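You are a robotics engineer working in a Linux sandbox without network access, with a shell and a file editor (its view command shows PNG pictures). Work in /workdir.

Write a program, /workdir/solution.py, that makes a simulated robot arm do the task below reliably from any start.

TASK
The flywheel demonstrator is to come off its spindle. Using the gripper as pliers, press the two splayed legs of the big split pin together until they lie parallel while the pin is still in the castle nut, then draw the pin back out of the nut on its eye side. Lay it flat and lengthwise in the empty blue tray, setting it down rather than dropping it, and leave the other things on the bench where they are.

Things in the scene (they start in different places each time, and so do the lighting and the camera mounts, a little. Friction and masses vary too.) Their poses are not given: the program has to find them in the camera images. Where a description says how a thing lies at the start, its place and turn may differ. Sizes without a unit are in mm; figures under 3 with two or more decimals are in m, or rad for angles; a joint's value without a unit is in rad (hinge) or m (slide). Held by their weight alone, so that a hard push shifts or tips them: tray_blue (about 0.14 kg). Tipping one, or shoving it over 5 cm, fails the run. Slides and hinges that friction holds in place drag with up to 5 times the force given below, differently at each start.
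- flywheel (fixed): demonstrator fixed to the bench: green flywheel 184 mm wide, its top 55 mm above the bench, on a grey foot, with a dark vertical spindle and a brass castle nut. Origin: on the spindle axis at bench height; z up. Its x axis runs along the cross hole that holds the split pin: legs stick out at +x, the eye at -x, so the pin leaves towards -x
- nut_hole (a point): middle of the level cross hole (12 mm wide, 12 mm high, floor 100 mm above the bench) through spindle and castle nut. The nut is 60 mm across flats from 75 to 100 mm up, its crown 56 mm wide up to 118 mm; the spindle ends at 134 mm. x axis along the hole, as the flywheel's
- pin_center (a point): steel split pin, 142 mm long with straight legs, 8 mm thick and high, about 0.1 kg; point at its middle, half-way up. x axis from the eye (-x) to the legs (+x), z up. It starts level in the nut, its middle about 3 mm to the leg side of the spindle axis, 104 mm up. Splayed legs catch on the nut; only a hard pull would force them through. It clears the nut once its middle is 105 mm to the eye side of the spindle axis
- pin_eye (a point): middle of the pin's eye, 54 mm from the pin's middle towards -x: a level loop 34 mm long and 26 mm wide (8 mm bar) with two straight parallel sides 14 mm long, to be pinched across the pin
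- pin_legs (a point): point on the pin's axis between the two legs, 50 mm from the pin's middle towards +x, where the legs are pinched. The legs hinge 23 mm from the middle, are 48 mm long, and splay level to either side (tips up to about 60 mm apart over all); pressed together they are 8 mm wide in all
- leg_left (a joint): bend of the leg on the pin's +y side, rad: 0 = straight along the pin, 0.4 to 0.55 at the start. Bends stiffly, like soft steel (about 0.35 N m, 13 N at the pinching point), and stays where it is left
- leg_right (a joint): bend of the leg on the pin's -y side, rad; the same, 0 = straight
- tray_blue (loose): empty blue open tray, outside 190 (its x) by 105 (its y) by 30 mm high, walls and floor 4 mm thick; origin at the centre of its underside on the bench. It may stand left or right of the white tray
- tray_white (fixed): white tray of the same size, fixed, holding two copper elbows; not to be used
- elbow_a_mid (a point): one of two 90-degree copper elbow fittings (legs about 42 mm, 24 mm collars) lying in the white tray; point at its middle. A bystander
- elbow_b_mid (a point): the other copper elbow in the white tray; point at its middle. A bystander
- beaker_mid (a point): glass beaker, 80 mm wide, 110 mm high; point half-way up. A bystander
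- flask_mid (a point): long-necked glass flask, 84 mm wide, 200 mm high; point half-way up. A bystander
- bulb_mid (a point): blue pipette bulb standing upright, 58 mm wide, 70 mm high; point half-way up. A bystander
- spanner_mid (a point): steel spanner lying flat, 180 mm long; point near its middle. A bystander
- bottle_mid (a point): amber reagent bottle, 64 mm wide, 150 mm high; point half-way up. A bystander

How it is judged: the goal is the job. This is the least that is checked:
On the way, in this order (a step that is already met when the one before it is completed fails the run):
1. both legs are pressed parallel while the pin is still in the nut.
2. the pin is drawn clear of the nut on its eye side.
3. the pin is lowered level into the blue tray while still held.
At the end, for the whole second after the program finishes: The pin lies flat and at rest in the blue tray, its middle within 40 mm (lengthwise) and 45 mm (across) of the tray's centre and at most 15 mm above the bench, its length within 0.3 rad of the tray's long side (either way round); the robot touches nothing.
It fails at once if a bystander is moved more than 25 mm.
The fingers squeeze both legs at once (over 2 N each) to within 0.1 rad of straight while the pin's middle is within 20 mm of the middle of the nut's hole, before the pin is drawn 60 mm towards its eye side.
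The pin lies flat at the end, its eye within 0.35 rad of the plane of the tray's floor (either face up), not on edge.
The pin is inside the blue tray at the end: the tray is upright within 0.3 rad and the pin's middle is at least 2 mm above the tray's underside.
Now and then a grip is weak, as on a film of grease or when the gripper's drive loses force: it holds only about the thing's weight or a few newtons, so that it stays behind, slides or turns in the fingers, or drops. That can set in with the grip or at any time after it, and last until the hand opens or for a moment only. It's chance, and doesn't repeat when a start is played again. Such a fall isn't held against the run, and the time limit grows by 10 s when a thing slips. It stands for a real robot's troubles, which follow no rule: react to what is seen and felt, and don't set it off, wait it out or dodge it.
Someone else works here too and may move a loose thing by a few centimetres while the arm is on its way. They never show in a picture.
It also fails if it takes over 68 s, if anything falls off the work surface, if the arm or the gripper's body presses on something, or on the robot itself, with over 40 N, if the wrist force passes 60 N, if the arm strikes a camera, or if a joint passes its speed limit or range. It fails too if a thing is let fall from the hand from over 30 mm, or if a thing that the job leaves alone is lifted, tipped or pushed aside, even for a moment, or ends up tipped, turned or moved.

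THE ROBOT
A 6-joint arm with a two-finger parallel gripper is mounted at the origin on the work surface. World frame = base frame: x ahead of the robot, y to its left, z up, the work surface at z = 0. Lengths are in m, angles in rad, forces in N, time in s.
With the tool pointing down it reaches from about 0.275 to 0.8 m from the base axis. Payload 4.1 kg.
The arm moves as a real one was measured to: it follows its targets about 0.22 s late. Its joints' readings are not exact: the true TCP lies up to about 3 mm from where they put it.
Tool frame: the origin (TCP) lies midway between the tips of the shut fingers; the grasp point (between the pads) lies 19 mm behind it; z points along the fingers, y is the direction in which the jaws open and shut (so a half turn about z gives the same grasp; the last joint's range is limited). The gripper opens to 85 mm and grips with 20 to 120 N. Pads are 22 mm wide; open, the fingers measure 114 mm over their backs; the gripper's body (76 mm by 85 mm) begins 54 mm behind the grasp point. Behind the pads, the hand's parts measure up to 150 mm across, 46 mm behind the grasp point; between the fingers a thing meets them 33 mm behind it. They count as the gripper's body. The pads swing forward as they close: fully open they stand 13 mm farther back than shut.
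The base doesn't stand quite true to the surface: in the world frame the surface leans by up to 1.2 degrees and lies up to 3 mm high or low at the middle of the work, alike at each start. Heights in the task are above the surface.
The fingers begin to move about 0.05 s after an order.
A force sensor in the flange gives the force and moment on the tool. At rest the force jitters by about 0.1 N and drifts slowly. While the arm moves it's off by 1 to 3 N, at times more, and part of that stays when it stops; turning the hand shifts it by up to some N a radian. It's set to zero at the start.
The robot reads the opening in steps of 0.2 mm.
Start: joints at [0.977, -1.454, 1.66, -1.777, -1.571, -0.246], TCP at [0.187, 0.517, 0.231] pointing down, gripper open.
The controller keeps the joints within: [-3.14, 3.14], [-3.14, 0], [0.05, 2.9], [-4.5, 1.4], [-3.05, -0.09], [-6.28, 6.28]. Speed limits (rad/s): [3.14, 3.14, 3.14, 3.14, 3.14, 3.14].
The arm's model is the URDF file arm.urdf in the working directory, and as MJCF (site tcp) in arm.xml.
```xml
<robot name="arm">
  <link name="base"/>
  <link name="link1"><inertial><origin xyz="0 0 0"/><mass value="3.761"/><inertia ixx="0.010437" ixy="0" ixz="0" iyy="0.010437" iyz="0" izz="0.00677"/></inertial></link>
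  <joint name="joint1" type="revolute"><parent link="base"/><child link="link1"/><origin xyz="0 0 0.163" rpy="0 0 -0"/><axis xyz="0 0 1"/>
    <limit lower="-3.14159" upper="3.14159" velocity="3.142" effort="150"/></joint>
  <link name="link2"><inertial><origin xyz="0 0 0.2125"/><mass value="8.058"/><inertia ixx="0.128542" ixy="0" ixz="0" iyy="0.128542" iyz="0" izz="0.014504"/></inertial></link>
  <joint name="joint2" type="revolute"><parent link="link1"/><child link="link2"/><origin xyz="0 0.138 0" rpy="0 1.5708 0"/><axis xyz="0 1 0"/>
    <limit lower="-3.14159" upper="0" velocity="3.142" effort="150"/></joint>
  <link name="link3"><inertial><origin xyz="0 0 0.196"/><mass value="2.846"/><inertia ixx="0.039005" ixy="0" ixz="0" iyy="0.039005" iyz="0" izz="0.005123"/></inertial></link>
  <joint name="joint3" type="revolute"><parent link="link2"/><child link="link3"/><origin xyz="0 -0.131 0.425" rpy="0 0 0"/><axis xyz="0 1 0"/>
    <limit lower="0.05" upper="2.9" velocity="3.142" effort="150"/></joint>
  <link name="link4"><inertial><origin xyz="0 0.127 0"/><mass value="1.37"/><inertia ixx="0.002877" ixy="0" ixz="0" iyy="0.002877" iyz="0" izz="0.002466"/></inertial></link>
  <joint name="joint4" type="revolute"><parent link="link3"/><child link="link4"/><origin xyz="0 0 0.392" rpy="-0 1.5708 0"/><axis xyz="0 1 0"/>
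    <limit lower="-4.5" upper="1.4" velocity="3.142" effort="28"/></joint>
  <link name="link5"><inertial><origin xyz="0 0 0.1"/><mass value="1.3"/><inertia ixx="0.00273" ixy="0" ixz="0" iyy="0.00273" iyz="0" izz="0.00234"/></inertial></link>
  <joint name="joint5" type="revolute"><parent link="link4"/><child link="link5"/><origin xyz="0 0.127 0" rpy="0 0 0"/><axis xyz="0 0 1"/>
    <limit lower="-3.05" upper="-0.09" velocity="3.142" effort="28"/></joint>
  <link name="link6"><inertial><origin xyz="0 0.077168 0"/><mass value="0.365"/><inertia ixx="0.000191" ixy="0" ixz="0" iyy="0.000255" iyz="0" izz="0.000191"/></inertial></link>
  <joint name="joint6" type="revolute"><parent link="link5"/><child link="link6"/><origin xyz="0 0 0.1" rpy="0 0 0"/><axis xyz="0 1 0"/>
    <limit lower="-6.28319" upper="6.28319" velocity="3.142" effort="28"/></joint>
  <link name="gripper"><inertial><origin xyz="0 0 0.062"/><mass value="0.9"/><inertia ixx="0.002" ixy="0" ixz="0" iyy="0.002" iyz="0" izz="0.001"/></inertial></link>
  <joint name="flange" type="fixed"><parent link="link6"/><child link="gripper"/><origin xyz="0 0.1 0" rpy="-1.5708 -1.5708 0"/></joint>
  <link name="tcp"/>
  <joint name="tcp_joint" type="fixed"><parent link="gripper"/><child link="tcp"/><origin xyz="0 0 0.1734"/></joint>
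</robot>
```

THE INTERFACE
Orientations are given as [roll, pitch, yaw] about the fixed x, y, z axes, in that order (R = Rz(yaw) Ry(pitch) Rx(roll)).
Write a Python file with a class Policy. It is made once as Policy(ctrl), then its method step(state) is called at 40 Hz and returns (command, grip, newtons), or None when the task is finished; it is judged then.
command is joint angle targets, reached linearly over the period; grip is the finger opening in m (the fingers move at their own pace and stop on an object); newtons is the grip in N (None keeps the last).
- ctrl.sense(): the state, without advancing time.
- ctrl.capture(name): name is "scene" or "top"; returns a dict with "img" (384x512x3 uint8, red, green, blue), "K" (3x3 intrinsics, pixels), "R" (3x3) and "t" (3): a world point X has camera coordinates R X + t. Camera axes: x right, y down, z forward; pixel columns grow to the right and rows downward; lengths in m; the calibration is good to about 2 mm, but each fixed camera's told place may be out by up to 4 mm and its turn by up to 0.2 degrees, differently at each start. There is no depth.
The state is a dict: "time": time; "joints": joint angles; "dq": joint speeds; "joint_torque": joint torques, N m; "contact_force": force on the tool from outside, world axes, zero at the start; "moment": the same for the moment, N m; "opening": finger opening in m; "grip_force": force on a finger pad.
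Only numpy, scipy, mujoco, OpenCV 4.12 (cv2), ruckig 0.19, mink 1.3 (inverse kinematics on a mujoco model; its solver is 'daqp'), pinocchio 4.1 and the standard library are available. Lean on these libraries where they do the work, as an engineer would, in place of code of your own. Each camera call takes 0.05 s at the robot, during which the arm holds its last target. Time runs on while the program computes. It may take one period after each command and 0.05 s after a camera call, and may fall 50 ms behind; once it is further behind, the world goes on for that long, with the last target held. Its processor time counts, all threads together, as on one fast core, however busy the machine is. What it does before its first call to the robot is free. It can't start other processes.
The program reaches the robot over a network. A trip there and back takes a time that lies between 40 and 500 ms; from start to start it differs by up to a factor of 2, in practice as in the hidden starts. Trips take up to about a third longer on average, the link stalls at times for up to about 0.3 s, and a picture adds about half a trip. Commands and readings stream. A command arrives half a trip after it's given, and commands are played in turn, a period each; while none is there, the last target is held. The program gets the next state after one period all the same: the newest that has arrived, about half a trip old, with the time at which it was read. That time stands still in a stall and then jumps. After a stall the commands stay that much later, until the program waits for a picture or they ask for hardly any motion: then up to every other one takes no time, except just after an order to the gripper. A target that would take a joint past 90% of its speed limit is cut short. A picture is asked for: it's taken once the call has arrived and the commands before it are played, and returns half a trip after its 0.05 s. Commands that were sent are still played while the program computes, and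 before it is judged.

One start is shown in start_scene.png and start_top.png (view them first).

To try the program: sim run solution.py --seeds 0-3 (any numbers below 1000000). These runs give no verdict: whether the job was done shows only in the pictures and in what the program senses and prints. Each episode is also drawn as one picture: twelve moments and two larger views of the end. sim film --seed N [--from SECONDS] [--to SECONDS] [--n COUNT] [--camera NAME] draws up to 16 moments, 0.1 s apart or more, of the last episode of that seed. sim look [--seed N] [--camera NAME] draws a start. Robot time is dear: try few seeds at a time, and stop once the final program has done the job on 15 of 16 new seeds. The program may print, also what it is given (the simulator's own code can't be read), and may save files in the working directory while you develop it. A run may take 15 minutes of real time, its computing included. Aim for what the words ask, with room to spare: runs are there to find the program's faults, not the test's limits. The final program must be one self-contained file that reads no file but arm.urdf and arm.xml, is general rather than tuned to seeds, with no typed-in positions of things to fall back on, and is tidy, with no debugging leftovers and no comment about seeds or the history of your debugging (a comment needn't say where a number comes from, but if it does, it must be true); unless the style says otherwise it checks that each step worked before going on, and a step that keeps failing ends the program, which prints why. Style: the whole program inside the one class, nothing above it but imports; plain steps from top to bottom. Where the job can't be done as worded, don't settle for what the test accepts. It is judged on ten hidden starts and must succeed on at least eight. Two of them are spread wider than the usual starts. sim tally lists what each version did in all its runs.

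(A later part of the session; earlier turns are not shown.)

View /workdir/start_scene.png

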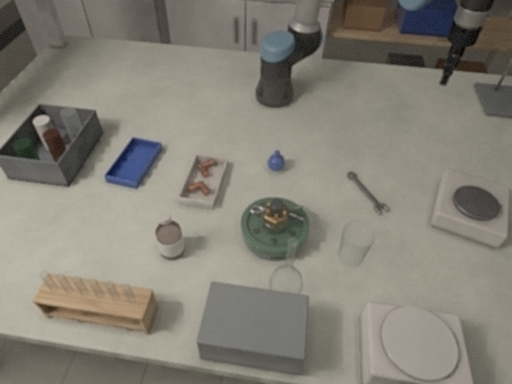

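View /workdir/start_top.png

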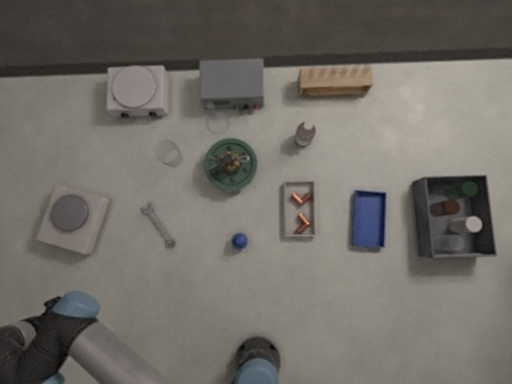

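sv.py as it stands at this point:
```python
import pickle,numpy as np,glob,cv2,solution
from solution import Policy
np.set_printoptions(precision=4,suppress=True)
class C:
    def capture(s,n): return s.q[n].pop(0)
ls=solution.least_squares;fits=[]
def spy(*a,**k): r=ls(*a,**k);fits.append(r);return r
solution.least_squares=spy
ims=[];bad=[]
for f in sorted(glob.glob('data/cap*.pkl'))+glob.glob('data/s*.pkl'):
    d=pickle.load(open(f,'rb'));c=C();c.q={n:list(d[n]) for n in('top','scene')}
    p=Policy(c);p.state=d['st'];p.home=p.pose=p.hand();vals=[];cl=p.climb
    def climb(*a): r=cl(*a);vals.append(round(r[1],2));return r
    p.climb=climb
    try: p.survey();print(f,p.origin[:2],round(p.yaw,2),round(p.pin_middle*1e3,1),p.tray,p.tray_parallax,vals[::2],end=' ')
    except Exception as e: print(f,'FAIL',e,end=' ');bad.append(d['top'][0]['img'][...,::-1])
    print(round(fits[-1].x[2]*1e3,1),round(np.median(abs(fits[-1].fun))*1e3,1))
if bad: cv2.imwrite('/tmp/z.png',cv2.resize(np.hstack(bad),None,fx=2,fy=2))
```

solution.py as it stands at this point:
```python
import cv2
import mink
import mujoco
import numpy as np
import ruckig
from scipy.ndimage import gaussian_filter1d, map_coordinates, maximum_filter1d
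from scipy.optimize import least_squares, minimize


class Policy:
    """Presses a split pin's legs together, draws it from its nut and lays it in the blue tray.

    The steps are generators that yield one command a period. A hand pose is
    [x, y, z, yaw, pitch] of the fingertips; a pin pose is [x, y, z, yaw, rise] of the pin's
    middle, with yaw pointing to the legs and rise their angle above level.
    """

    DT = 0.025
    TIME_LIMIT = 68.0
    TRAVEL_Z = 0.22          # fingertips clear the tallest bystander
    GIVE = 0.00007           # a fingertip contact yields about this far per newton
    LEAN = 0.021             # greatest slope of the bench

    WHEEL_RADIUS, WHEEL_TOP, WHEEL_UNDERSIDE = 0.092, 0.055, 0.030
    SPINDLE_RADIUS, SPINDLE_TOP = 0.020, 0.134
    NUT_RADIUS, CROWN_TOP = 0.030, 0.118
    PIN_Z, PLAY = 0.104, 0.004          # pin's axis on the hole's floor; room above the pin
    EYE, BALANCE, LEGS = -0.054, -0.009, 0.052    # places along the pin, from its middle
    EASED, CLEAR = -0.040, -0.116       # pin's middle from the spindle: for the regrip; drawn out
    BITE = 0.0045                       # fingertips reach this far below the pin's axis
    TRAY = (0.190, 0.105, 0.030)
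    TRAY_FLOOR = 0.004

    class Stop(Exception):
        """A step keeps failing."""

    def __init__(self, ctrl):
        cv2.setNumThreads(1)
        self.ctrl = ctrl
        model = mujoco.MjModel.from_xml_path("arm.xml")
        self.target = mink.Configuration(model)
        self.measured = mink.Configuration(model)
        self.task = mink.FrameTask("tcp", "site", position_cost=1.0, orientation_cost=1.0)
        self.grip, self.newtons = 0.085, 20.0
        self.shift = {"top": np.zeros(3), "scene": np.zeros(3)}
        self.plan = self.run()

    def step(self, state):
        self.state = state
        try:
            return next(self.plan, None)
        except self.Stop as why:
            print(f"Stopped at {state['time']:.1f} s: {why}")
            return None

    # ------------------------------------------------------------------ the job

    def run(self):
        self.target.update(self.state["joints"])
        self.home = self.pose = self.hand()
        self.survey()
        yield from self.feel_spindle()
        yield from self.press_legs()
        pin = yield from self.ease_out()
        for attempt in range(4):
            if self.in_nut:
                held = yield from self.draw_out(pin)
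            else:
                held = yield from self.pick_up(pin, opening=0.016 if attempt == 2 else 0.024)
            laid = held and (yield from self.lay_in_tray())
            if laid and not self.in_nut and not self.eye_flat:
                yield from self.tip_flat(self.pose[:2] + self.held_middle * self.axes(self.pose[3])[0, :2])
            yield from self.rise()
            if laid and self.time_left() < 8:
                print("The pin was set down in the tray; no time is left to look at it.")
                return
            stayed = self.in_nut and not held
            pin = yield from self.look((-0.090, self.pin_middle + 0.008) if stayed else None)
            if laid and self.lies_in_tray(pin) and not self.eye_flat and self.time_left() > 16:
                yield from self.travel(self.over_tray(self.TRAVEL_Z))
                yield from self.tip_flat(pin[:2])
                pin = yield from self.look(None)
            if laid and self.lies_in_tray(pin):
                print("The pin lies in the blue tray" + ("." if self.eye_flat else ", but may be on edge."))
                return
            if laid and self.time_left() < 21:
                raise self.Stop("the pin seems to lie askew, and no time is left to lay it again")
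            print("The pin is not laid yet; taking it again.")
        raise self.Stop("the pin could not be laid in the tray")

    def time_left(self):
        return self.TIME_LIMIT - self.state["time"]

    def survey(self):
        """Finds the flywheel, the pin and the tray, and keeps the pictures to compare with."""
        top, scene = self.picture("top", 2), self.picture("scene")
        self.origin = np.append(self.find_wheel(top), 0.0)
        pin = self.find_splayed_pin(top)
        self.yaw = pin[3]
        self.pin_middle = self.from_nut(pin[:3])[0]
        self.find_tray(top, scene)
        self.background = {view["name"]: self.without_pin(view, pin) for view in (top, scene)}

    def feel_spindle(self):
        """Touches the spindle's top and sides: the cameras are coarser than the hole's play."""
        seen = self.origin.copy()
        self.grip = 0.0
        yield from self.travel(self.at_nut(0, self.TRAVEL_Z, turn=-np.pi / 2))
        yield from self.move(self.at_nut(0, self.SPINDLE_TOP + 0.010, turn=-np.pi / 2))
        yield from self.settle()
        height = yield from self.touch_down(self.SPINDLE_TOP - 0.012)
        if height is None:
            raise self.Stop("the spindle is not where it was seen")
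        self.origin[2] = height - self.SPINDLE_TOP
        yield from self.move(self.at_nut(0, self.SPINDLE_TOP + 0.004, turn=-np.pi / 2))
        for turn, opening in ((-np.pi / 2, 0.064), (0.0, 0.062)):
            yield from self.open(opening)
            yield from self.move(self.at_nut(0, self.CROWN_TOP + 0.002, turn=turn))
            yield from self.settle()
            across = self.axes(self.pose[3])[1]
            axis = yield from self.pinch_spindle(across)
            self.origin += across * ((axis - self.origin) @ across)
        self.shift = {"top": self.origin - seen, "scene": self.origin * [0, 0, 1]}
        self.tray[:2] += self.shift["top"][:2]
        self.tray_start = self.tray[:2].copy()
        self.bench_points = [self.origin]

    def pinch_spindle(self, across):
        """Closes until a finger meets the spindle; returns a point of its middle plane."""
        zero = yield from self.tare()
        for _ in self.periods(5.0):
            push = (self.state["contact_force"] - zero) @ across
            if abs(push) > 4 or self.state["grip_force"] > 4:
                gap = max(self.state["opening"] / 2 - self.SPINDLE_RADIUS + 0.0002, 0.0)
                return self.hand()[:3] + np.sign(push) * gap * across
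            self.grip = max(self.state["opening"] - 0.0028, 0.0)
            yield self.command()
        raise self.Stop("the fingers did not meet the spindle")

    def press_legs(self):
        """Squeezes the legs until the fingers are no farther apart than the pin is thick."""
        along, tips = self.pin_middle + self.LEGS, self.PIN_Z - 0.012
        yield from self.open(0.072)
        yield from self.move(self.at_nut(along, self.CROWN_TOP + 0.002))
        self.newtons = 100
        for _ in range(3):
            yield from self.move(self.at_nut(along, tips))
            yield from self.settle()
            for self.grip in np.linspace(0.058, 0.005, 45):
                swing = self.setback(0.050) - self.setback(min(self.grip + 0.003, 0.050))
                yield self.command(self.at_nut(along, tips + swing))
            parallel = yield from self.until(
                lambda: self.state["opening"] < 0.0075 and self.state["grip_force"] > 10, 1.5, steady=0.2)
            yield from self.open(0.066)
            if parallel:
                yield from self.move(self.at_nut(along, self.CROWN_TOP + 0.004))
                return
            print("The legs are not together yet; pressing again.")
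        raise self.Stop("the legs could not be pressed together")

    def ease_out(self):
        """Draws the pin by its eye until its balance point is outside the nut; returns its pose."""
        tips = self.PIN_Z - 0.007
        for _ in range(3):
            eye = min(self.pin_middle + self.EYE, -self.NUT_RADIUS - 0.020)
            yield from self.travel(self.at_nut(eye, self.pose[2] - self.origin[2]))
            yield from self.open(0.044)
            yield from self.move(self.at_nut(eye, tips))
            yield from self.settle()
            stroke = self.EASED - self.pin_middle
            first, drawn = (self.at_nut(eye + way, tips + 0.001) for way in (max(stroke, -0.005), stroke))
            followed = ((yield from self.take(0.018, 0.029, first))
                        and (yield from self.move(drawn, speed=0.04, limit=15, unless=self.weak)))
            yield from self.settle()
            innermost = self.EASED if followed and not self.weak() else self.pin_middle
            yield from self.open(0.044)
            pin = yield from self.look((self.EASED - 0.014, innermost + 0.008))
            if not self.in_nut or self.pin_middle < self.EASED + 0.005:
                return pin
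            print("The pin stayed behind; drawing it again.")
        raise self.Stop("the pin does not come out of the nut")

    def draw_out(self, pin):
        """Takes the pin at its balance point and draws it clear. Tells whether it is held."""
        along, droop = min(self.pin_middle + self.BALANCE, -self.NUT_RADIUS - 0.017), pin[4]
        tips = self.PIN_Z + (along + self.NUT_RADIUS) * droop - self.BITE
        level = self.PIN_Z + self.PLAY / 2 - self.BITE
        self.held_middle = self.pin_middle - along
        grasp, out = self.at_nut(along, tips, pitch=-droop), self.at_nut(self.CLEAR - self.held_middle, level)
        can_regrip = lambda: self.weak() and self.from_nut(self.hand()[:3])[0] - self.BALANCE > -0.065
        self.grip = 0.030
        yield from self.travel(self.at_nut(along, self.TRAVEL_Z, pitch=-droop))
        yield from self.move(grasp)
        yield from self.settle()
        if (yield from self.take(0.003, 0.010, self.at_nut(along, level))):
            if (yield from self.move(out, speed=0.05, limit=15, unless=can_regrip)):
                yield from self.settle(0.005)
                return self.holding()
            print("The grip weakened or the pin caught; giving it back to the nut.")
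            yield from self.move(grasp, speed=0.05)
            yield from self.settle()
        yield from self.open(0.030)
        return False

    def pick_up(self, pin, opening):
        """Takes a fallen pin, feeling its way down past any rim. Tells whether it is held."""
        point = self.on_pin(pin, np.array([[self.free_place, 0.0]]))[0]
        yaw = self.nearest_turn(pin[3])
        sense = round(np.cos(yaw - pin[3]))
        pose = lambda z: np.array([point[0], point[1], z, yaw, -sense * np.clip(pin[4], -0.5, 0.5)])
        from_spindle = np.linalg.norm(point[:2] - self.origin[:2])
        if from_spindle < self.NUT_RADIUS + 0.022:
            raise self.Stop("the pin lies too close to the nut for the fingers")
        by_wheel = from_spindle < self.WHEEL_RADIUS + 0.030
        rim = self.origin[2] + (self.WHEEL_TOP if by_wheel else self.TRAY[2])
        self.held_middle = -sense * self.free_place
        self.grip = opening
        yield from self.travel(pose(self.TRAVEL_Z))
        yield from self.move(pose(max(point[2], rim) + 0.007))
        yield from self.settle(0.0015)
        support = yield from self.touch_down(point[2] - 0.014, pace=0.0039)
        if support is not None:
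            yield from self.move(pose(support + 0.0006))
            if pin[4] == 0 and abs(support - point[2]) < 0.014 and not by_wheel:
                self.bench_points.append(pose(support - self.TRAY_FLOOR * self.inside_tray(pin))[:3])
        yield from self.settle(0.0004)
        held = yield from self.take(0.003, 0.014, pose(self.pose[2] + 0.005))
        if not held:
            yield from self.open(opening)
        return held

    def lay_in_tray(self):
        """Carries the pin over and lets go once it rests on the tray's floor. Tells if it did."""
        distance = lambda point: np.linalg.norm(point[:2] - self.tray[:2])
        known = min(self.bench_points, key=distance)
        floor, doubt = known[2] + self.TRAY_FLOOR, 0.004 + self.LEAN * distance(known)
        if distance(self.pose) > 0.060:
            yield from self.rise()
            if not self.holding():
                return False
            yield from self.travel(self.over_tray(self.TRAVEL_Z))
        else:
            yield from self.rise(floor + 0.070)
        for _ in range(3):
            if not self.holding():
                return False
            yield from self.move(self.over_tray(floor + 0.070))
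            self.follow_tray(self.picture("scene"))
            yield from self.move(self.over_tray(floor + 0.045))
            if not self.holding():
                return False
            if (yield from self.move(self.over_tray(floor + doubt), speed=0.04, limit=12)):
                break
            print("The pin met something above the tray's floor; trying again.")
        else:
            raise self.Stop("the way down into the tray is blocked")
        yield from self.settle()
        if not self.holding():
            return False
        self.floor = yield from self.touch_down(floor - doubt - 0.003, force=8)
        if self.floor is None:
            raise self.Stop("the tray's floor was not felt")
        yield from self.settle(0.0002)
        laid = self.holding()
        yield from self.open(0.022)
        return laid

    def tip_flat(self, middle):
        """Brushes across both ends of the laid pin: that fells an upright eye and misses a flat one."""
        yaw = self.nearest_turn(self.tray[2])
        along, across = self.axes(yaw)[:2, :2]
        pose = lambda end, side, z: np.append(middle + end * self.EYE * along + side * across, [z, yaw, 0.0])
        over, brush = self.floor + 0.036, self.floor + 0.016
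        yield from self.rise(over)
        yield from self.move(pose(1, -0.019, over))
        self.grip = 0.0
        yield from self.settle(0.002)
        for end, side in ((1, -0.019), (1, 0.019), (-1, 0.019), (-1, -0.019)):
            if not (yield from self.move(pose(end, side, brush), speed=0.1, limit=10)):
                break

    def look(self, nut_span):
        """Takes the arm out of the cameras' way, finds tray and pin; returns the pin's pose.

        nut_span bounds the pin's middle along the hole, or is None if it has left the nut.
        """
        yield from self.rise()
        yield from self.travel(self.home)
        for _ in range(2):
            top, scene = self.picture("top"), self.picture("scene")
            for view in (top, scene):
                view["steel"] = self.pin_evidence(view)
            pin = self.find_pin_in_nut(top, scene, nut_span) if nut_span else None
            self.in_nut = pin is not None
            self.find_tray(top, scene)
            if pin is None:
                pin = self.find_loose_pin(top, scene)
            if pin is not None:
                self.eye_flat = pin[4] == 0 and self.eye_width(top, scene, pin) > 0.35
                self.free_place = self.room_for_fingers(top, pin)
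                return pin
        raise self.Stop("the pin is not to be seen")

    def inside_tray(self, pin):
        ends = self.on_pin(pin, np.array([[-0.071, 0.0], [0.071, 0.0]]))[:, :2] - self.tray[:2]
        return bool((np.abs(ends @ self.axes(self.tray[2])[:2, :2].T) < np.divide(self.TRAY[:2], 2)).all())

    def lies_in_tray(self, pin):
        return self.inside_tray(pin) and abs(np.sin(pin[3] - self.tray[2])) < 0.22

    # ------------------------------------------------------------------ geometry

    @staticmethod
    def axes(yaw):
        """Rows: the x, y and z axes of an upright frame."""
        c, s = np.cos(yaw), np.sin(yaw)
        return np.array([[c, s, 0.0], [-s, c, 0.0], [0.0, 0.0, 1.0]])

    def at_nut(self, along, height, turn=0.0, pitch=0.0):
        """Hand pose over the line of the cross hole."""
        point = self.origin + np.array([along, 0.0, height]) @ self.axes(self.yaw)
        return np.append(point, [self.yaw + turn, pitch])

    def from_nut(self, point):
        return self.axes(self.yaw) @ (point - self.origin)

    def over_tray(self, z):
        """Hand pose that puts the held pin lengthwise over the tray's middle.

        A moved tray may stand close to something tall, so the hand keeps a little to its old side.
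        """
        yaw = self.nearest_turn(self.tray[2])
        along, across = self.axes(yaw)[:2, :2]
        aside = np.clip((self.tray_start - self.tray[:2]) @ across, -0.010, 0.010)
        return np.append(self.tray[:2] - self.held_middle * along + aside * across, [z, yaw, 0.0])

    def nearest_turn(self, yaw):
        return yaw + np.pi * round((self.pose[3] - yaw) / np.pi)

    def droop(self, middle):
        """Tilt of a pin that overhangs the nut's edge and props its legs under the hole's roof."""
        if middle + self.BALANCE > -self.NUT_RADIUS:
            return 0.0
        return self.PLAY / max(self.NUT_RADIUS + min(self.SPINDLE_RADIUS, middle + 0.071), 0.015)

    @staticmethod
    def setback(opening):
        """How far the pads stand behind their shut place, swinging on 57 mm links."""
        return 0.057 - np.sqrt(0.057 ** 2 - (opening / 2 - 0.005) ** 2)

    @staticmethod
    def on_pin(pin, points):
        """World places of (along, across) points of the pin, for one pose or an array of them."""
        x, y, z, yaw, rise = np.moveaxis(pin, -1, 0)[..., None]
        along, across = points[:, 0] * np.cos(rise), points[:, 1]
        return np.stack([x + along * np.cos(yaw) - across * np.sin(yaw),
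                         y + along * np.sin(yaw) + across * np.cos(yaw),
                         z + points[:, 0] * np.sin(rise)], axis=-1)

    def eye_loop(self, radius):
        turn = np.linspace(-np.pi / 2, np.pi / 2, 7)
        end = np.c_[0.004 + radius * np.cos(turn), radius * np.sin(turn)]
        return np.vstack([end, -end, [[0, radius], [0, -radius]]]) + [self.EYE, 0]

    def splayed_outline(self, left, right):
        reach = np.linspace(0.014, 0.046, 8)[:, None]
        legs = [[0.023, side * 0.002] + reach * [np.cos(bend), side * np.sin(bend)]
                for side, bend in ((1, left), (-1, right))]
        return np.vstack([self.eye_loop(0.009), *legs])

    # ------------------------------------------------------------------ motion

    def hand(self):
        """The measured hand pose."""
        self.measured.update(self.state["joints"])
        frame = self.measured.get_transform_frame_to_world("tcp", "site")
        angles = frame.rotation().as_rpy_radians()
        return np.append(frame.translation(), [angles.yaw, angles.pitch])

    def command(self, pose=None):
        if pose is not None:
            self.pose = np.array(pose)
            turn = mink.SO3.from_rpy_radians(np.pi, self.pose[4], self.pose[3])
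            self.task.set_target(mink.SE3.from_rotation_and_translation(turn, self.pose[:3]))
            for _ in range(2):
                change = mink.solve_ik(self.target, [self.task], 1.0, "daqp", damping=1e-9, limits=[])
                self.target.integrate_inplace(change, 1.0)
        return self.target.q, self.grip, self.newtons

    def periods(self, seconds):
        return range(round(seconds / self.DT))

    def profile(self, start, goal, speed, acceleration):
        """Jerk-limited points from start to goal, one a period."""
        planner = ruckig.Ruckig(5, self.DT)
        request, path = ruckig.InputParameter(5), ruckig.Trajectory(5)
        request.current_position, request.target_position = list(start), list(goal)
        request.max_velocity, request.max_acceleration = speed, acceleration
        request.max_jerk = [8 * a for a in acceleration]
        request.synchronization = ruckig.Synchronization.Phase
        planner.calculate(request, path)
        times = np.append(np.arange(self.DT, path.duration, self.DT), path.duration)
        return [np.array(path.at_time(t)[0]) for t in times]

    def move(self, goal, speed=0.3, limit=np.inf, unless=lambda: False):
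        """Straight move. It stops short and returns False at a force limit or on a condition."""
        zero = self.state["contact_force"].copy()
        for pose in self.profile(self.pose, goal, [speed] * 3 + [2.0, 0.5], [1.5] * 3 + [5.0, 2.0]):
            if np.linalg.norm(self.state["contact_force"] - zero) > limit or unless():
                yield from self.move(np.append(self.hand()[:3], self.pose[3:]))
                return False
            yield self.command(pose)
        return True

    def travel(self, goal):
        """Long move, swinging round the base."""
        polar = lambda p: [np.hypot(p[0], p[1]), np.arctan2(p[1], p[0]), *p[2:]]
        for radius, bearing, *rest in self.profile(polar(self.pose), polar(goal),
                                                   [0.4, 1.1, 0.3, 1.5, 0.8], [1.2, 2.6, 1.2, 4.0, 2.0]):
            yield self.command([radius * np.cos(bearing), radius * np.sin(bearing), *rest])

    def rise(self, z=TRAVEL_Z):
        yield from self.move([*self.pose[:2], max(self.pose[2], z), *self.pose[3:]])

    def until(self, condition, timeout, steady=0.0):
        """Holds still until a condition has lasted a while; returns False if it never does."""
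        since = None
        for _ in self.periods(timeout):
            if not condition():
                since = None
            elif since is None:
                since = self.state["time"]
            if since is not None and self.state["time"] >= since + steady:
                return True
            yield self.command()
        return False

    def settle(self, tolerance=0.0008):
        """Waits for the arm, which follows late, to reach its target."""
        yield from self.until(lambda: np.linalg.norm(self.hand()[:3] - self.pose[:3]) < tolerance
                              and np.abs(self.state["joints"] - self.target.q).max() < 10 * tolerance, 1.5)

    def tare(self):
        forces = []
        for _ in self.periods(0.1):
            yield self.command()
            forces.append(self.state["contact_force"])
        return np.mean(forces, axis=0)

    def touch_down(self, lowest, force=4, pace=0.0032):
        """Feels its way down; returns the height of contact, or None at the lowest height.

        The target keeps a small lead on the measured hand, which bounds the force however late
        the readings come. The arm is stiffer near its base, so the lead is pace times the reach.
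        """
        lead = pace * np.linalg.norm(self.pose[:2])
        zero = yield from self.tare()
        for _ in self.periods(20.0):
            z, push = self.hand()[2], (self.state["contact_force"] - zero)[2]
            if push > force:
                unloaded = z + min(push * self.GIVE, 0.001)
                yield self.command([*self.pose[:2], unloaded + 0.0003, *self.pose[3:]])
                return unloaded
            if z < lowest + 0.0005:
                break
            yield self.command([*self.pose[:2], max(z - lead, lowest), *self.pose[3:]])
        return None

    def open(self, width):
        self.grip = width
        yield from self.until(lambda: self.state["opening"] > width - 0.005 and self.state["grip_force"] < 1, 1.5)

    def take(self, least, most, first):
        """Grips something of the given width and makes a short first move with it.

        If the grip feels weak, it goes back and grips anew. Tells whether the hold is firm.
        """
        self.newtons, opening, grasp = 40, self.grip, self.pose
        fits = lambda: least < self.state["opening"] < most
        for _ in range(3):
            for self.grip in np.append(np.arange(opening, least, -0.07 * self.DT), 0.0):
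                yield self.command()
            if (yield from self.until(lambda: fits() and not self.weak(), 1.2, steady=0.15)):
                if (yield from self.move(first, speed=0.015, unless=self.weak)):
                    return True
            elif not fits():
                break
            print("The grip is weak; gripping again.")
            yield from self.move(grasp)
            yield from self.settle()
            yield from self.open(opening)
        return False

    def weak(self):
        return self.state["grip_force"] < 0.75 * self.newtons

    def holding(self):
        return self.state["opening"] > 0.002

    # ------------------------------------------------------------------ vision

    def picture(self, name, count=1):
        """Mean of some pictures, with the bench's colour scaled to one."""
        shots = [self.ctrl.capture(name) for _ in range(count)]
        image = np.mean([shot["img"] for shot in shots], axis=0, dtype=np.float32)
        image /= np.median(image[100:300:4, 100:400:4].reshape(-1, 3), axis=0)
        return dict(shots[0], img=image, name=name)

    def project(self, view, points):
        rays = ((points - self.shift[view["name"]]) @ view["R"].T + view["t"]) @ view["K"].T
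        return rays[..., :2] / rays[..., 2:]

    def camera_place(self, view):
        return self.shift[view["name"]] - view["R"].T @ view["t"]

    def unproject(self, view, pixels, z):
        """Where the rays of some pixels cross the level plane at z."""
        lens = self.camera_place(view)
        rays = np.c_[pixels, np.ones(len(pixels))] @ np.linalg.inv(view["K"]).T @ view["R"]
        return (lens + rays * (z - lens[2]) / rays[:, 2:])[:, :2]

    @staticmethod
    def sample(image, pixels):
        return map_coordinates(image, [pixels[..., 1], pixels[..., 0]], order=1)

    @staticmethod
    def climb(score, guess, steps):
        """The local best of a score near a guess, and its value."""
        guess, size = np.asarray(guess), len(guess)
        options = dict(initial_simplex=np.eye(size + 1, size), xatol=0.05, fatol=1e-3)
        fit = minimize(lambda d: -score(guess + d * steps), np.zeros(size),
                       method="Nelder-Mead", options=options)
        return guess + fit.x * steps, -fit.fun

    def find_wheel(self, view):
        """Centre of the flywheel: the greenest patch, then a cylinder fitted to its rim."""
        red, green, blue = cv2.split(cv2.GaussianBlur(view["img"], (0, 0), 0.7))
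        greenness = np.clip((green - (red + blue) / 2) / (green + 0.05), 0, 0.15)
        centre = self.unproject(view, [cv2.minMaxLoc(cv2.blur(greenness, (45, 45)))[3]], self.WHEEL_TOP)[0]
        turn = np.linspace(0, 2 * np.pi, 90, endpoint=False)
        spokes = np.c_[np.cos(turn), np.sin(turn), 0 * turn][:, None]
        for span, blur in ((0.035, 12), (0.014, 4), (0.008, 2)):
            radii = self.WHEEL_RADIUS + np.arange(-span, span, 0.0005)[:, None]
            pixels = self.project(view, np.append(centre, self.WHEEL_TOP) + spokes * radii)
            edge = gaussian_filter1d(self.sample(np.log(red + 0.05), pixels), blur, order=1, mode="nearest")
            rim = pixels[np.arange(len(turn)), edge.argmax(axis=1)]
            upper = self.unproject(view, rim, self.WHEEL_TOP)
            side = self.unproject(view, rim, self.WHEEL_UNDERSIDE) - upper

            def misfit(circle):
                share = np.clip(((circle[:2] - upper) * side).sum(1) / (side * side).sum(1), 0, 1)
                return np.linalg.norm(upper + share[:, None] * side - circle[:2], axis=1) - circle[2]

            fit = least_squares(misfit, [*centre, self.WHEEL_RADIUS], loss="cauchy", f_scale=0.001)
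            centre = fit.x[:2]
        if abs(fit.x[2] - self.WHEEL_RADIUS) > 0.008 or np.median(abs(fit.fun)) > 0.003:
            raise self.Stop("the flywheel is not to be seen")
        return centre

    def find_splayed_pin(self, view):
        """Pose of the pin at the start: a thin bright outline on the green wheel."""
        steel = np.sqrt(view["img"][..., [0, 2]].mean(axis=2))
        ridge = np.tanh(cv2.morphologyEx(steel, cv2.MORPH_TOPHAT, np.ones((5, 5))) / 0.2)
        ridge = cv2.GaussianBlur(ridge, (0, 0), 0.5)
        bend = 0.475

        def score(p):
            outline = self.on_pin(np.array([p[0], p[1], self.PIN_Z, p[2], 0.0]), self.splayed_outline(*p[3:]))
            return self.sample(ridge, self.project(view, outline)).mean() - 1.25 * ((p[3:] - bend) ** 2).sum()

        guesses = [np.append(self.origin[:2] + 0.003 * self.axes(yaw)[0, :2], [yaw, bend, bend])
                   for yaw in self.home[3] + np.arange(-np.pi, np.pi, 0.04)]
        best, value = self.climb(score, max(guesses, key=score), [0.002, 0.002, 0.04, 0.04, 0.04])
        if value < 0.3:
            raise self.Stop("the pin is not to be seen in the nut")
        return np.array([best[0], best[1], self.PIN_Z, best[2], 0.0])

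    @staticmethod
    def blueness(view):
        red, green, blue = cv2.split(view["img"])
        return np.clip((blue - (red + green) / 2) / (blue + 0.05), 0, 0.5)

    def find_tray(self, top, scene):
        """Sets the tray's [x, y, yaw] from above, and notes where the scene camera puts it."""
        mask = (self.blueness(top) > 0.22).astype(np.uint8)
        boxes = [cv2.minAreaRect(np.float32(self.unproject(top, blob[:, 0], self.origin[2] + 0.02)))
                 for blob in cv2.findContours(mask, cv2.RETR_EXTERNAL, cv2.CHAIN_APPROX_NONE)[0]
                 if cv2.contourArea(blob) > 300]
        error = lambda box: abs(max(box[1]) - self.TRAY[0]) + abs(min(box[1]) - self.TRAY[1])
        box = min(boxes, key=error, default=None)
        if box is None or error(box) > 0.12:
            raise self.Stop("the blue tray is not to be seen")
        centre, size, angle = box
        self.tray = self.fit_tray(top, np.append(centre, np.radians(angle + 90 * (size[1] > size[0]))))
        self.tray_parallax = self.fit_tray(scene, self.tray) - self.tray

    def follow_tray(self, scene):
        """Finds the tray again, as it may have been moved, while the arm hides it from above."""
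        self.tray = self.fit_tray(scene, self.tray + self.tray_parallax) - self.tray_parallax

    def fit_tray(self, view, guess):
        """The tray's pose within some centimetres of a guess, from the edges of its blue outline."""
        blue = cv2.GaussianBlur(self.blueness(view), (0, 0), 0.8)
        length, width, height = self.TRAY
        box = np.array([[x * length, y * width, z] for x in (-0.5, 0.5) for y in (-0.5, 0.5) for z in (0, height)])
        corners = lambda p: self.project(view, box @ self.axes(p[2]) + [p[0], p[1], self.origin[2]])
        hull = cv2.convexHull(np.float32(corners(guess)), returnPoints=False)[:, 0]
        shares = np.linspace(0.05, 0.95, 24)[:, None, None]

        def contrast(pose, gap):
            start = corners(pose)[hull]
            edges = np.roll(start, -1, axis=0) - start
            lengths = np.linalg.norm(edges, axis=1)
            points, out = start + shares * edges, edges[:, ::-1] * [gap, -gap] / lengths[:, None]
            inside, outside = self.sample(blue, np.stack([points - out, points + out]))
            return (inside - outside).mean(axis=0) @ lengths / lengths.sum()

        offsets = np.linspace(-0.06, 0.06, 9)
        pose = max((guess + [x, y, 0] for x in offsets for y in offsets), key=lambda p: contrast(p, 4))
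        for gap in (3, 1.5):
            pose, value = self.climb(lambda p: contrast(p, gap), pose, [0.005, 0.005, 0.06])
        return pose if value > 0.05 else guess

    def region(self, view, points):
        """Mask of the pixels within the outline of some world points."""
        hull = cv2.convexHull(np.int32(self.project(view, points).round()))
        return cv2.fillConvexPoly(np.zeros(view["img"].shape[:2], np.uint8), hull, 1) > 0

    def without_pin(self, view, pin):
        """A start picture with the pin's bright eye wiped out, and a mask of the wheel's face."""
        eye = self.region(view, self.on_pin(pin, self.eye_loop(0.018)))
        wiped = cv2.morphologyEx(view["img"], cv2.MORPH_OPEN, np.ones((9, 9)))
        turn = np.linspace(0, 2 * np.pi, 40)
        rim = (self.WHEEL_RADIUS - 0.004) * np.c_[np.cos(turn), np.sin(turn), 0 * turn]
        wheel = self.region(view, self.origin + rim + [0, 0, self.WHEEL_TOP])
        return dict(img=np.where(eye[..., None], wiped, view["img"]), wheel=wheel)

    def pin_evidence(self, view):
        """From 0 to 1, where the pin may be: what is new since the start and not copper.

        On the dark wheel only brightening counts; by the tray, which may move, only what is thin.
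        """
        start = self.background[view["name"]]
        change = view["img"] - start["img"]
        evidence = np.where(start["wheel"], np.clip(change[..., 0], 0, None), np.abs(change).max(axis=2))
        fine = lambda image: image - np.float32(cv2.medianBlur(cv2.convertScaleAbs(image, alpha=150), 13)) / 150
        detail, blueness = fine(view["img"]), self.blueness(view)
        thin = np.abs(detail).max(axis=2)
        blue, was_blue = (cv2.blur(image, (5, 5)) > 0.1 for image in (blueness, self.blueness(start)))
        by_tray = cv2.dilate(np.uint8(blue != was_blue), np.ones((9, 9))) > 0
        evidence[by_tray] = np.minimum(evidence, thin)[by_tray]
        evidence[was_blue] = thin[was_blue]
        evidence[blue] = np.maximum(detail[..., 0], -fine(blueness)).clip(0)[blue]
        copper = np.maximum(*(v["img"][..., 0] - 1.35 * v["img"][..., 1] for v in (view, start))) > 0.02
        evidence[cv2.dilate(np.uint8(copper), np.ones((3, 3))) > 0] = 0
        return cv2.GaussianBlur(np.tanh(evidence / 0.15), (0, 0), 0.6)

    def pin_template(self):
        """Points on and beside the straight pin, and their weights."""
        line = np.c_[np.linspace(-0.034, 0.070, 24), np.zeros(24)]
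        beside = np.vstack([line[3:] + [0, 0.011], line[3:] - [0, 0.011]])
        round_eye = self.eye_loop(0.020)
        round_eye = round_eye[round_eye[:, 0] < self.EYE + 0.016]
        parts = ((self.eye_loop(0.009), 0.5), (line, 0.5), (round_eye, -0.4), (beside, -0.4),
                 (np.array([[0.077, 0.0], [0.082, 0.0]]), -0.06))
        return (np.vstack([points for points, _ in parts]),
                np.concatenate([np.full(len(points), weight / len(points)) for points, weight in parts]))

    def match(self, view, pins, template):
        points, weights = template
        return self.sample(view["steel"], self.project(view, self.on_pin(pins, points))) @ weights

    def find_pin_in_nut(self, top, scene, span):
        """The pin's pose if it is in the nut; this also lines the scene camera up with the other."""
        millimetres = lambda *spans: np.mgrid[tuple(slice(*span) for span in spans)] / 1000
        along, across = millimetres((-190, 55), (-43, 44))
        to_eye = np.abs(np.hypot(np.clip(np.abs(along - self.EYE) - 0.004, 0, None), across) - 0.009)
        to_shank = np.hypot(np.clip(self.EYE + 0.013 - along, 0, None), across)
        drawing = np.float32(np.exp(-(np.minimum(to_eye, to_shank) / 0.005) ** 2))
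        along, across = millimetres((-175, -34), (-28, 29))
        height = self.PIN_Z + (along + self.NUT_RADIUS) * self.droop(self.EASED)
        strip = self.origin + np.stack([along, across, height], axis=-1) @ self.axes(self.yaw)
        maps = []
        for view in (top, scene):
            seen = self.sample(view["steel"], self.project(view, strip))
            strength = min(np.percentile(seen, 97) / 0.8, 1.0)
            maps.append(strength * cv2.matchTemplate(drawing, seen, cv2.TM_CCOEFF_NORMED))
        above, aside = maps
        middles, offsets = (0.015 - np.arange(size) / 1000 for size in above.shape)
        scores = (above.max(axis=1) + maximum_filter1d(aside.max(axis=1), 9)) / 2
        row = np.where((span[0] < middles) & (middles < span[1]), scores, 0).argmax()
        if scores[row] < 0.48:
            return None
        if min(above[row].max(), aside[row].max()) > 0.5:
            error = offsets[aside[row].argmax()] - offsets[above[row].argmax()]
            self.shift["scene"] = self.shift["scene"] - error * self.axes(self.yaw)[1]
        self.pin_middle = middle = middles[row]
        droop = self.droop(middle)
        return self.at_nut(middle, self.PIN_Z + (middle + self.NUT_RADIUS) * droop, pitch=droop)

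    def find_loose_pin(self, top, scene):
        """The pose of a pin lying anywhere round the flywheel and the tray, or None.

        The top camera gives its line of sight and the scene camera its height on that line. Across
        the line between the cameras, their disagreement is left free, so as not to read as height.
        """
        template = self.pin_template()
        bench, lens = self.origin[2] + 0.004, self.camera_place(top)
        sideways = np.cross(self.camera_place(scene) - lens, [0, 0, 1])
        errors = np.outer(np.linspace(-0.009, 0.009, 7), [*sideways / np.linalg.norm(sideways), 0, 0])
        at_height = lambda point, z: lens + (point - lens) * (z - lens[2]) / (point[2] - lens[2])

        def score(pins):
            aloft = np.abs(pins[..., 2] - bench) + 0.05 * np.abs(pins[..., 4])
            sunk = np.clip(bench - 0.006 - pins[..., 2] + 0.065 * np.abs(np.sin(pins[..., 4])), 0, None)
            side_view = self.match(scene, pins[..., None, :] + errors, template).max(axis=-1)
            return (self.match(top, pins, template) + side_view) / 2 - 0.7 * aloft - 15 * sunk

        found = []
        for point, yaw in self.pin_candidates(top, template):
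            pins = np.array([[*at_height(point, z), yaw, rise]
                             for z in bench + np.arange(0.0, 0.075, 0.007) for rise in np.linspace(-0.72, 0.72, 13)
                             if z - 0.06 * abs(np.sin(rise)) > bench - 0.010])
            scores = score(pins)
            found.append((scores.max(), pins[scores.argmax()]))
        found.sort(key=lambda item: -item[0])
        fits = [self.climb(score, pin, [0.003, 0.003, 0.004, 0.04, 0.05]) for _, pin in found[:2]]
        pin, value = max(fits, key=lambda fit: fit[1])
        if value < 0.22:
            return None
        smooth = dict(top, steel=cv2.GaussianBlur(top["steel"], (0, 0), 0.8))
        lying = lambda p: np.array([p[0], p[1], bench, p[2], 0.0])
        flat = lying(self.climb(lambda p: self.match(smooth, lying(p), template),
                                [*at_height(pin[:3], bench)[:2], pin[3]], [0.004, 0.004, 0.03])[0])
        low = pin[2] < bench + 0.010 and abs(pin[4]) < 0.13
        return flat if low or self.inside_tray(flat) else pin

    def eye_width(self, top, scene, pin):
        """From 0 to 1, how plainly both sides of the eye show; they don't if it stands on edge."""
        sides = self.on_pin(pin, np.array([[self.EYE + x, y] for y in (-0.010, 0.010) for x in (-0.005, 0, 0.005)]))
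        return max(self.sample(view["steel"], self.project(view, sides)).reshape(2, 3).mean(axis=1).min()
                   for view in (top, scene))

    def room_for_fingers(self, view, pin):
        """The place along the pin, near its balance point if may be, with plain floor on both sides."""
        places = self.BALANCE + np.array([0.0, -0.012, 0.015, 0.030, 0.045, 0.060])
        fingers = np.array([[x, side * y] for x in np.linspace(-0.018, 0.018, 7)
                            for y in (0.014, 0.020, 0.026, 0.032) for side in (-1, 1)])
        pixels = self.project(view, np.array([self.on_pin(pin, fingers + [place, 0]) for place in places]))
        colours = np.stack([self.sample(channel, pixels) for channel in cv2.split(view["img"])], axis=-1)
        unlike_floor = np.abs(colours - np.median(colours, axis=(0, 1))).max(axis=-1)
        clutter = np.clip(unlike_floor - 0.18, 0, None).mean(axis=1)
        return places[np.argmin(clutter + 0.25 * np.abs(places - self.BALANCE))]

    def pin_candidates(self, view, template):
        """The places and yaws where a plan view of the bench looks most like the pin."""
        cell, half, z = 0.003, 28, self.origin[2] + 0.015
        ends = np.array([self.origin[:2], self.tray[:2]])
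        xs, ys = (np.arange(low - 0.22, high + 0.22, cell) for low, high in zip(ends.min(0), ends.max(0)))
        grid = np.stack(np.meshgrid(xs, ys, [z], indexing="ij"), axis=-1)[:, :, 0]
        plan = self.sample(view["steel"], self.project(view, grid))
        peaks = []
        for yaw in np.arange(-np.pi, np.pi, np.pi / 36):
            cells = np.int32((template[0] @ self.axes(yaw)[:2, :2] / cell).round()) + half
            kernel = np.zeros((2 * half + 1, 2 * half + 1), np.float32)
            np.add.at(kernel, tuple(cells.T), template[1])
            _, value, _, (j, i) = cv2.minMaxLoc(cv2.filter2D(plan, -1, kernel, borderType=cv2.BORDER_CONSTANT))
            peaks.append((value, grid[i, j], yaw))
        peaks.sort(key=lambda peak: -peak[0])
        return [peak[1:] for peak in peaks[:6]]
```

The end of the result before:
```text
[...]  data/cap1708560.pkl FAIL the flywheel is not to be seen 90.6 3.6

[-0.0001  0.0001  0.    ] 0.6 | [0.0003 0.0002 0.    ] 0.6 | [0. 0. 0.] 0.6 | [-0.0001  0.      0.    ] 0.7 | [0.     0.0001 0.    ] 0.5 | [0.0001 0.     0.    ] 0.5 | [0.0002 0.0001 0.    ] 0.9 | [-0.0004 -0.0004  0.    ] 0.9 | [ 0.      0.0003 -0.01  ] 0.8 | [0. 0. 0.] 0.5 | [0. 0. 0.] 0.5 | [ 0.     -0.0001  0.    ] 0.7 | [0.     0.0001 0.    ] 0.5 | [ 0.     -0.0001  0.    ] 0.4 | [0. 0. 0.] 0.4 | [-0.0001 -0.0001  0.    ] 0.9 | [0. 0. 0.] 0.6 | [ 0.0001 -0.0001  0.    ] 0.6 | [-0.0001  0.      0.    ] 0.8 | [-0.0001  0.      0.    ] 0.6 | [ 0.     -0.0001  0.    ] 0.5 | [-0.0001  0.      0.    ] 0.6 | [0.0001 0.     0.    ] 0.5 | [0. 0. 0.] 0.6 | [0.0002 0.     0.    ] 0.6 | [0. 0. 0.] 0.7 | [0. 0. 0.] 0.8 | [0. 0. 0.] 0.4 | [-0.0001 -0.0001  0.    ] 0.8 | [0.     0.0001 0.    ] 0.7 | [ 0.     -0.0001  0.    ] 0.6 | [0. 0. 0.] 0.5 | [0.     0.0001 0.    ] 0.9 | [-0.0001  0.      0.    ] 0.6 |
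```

```bash
cd /workdir; python3 - <<'E'
import pickle,numpy as np,cv2,solution
from solution import Policy
class C:
    def capture(s,n): return s.q[n].pop(0)
d=pickle.load(open('data/cap1708560.pkl','rb'));c=C();c.q=d;p=Policy(c);v=p.picture('top',2)
pts=[];u=p.unproject
def un(view,px,z): pts.append(np.array(px));return u(view,px,z)
p.unproject=un
try:p.find_wheel(v)
except Exception as e:print(e)
print(pts[0]);ims=[]
for q in pts[1::2]:
    im=cv2.resize(np.uint8(np.clip(v['img'][120:210,160:250,::-1]*200,0,255)),None,fx=7,fy=7,interpolation=cv2.INTER_CUBIC)
    for a in q: cv2.circle(im,tuple(np.int32((a-[160,120]+.5)*7).tolist()),2,(0,0,255),-1)
    ims.append(im)
cv2.imwrite('/tmp/z.png',np.hstack(ims))
E
```

View /tmp/z.png

```text
the flywheel is not to be seen
[[207 164]]
```

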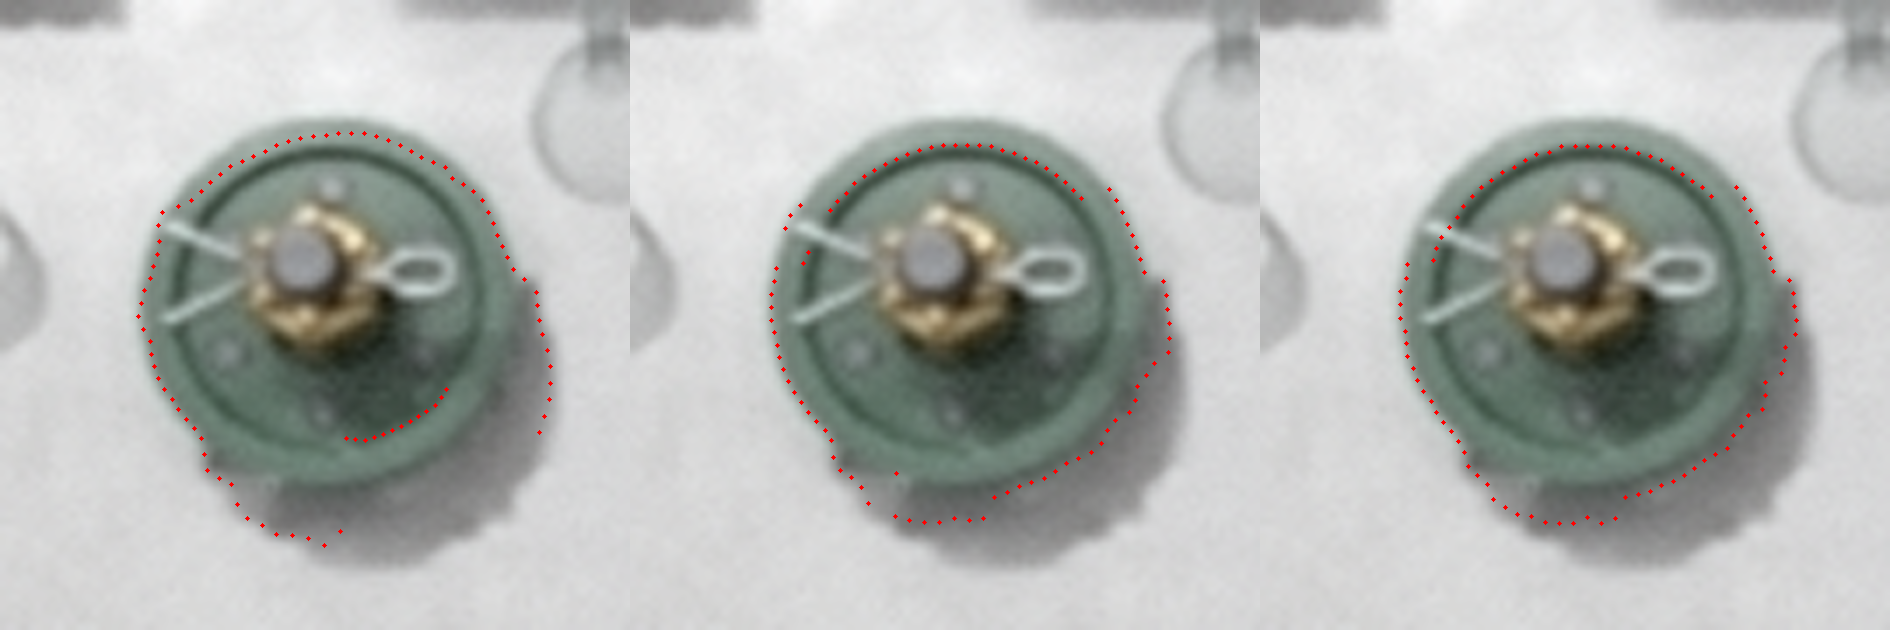

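```bash
cd /workdir; python3 - <<'E'
s=open('solution.py').read()
def rep(a,b):
    global s
    assert s.count(a)==1,(a,s.count(a)); s=s.replace(a,b)
rep("for span, blur in ((0.035, 12), (0.014, 4), (0.008, 2)):","for span, colour_weight in ((0.030, 30), (0.012, 10), (0.007, 4)):")
rep('''            edge = gaussian_filter1d(self.sample(np.log(red + 0.05), pixels), blur, order=1, mode="nearest")
''','''            outside = np.log(red + 0.05) - colour_weight * greenness
            edge = gaussian_filter1d(self.sample(outside, pixels), 3, order=1, mode="nearest")
''')
rep('''"""Centre of the flywheel: the greenest patch, then a cylinder fitted to its rim."""''','''"""Centre of the flywheel: the greenest patch, then a cylinder fitted to its rim.

        Colour tells the rim from shadow and glare; brightness then places it sharply.
        """''')
open('solution.py','w').write(s)
E
python3 sv.py > /tmp/b.txt; python3 - <<'E'
import re,numpy as np
for a,b in zip(open('/tmp/a.txt'),open('/tmp/b.txt')):
    if 'FAIL' in a+b: print('\n',a,b);continue
    f=lambda s:np.array(re.findall(r'-?\d+\.\d*',s.split('pkl')[1])[:3],float)
    print(((f(a)-f(b))*[1e3,1e3,1]).round(2),*b.split()[-2:],end=' | ')
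E
```

```text
[ 0.  -0.1  0. ] 89.4 0.5 | [-0.2  0.   0. ] 89.1 0.4 | [-0.1 -0.2  0. ] 90.4 0.4 | [0.2 0.  0. ] 90.3 0.6 | [-0.1  0.   0. ] 89.9 0.5 | [-0.2 -0.2  0. ] 90.5 0.5 | [0.2 0.1 0. ] 89.9 0.6 | [ 0.  -0.3  0. ] 90.0 0.5 | 
 data/cap1708560.pkl FAIL the flywheel is not to be seen 90.4 3.1
 data/cap1708560.pkl [0.6689 0.171 ] 1.58 2.7 [ 0.5639 -0.0675  3.0837] [-0.0081 -0.0082  0.0121] [np.float64(0.61), np.float64(0.26), np.float64(0.18)] 91.2 0.8

[0.1 0.  0. ] 90.5 0.5 | [ 0.  -0.2  0. ] 90.2 0.6 | [-0.1 -0.1  0. ] 90.3 0.4 | [-0.2 -0.2  0. ] 90.6 0.6 | [-0.1   0.   -0.01] 89.8 0.3 | [-0.2 -0.3  0. ] 90.2 0.5 | [0.2  0.3  0.01] 90.4 0.6 | [-0.5 -0.4  0. ] 91.0 0.7 | [-0.3 -0.1  0. ] 91.0 0.7 | [ 0.1 -0.1  0. ] 90.0 0.5 | [0.  0.2 0. ] 90.2 0.4 | [ 0.  -0.2  0. ] 90.1 0.7 | [-0.1 -0.5  0. ] 90.0 0.5 | [ 0.  -0.1  0. ] 90.2 0.3 | [0. 0. 0.] 90.1 0.5 | [-0.3 -0.4  0. ] 90.9 0.6 | [ 0.1 -0.1  0. ] 90.7 0.5 | [ 0.1 -0.2  0. ] 89.7 0.6 | [-0.2  0.   0. ] 89.8 0.7 | [0. 0. 0.] 90.0 0.4 | [ 0.1   0.   -0.01] 90.2 0.3 | [-0.2 -0.3  0. ] 90.1 0.5 | [0.1 0.1 0. ] 90.1 0.5 | [0. 0. 0.] 89.7 0.4 | [0. 0. 0.] 89.7 0.4 | [-0.4  -0.1   0.01] 90.0 0.5 | [-0.1  0.1  0. ] 89.8 0.8 | [-0.1 -0.1  0. ] 89.4 0.4 | [0.2 0.2 0. ] 90.7 0.7 | [-0.1 -0.1  0. ] 89.3 0.5 | [ 0.  -0.1  0. ] 89.6 0.4 | [0.  0.1 0. ] 90.3 0.3 | [-0.2  0.1  0. ] 89.1 0.7 | [0.1 0.2 0. ] 89.4 0.5 |
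```

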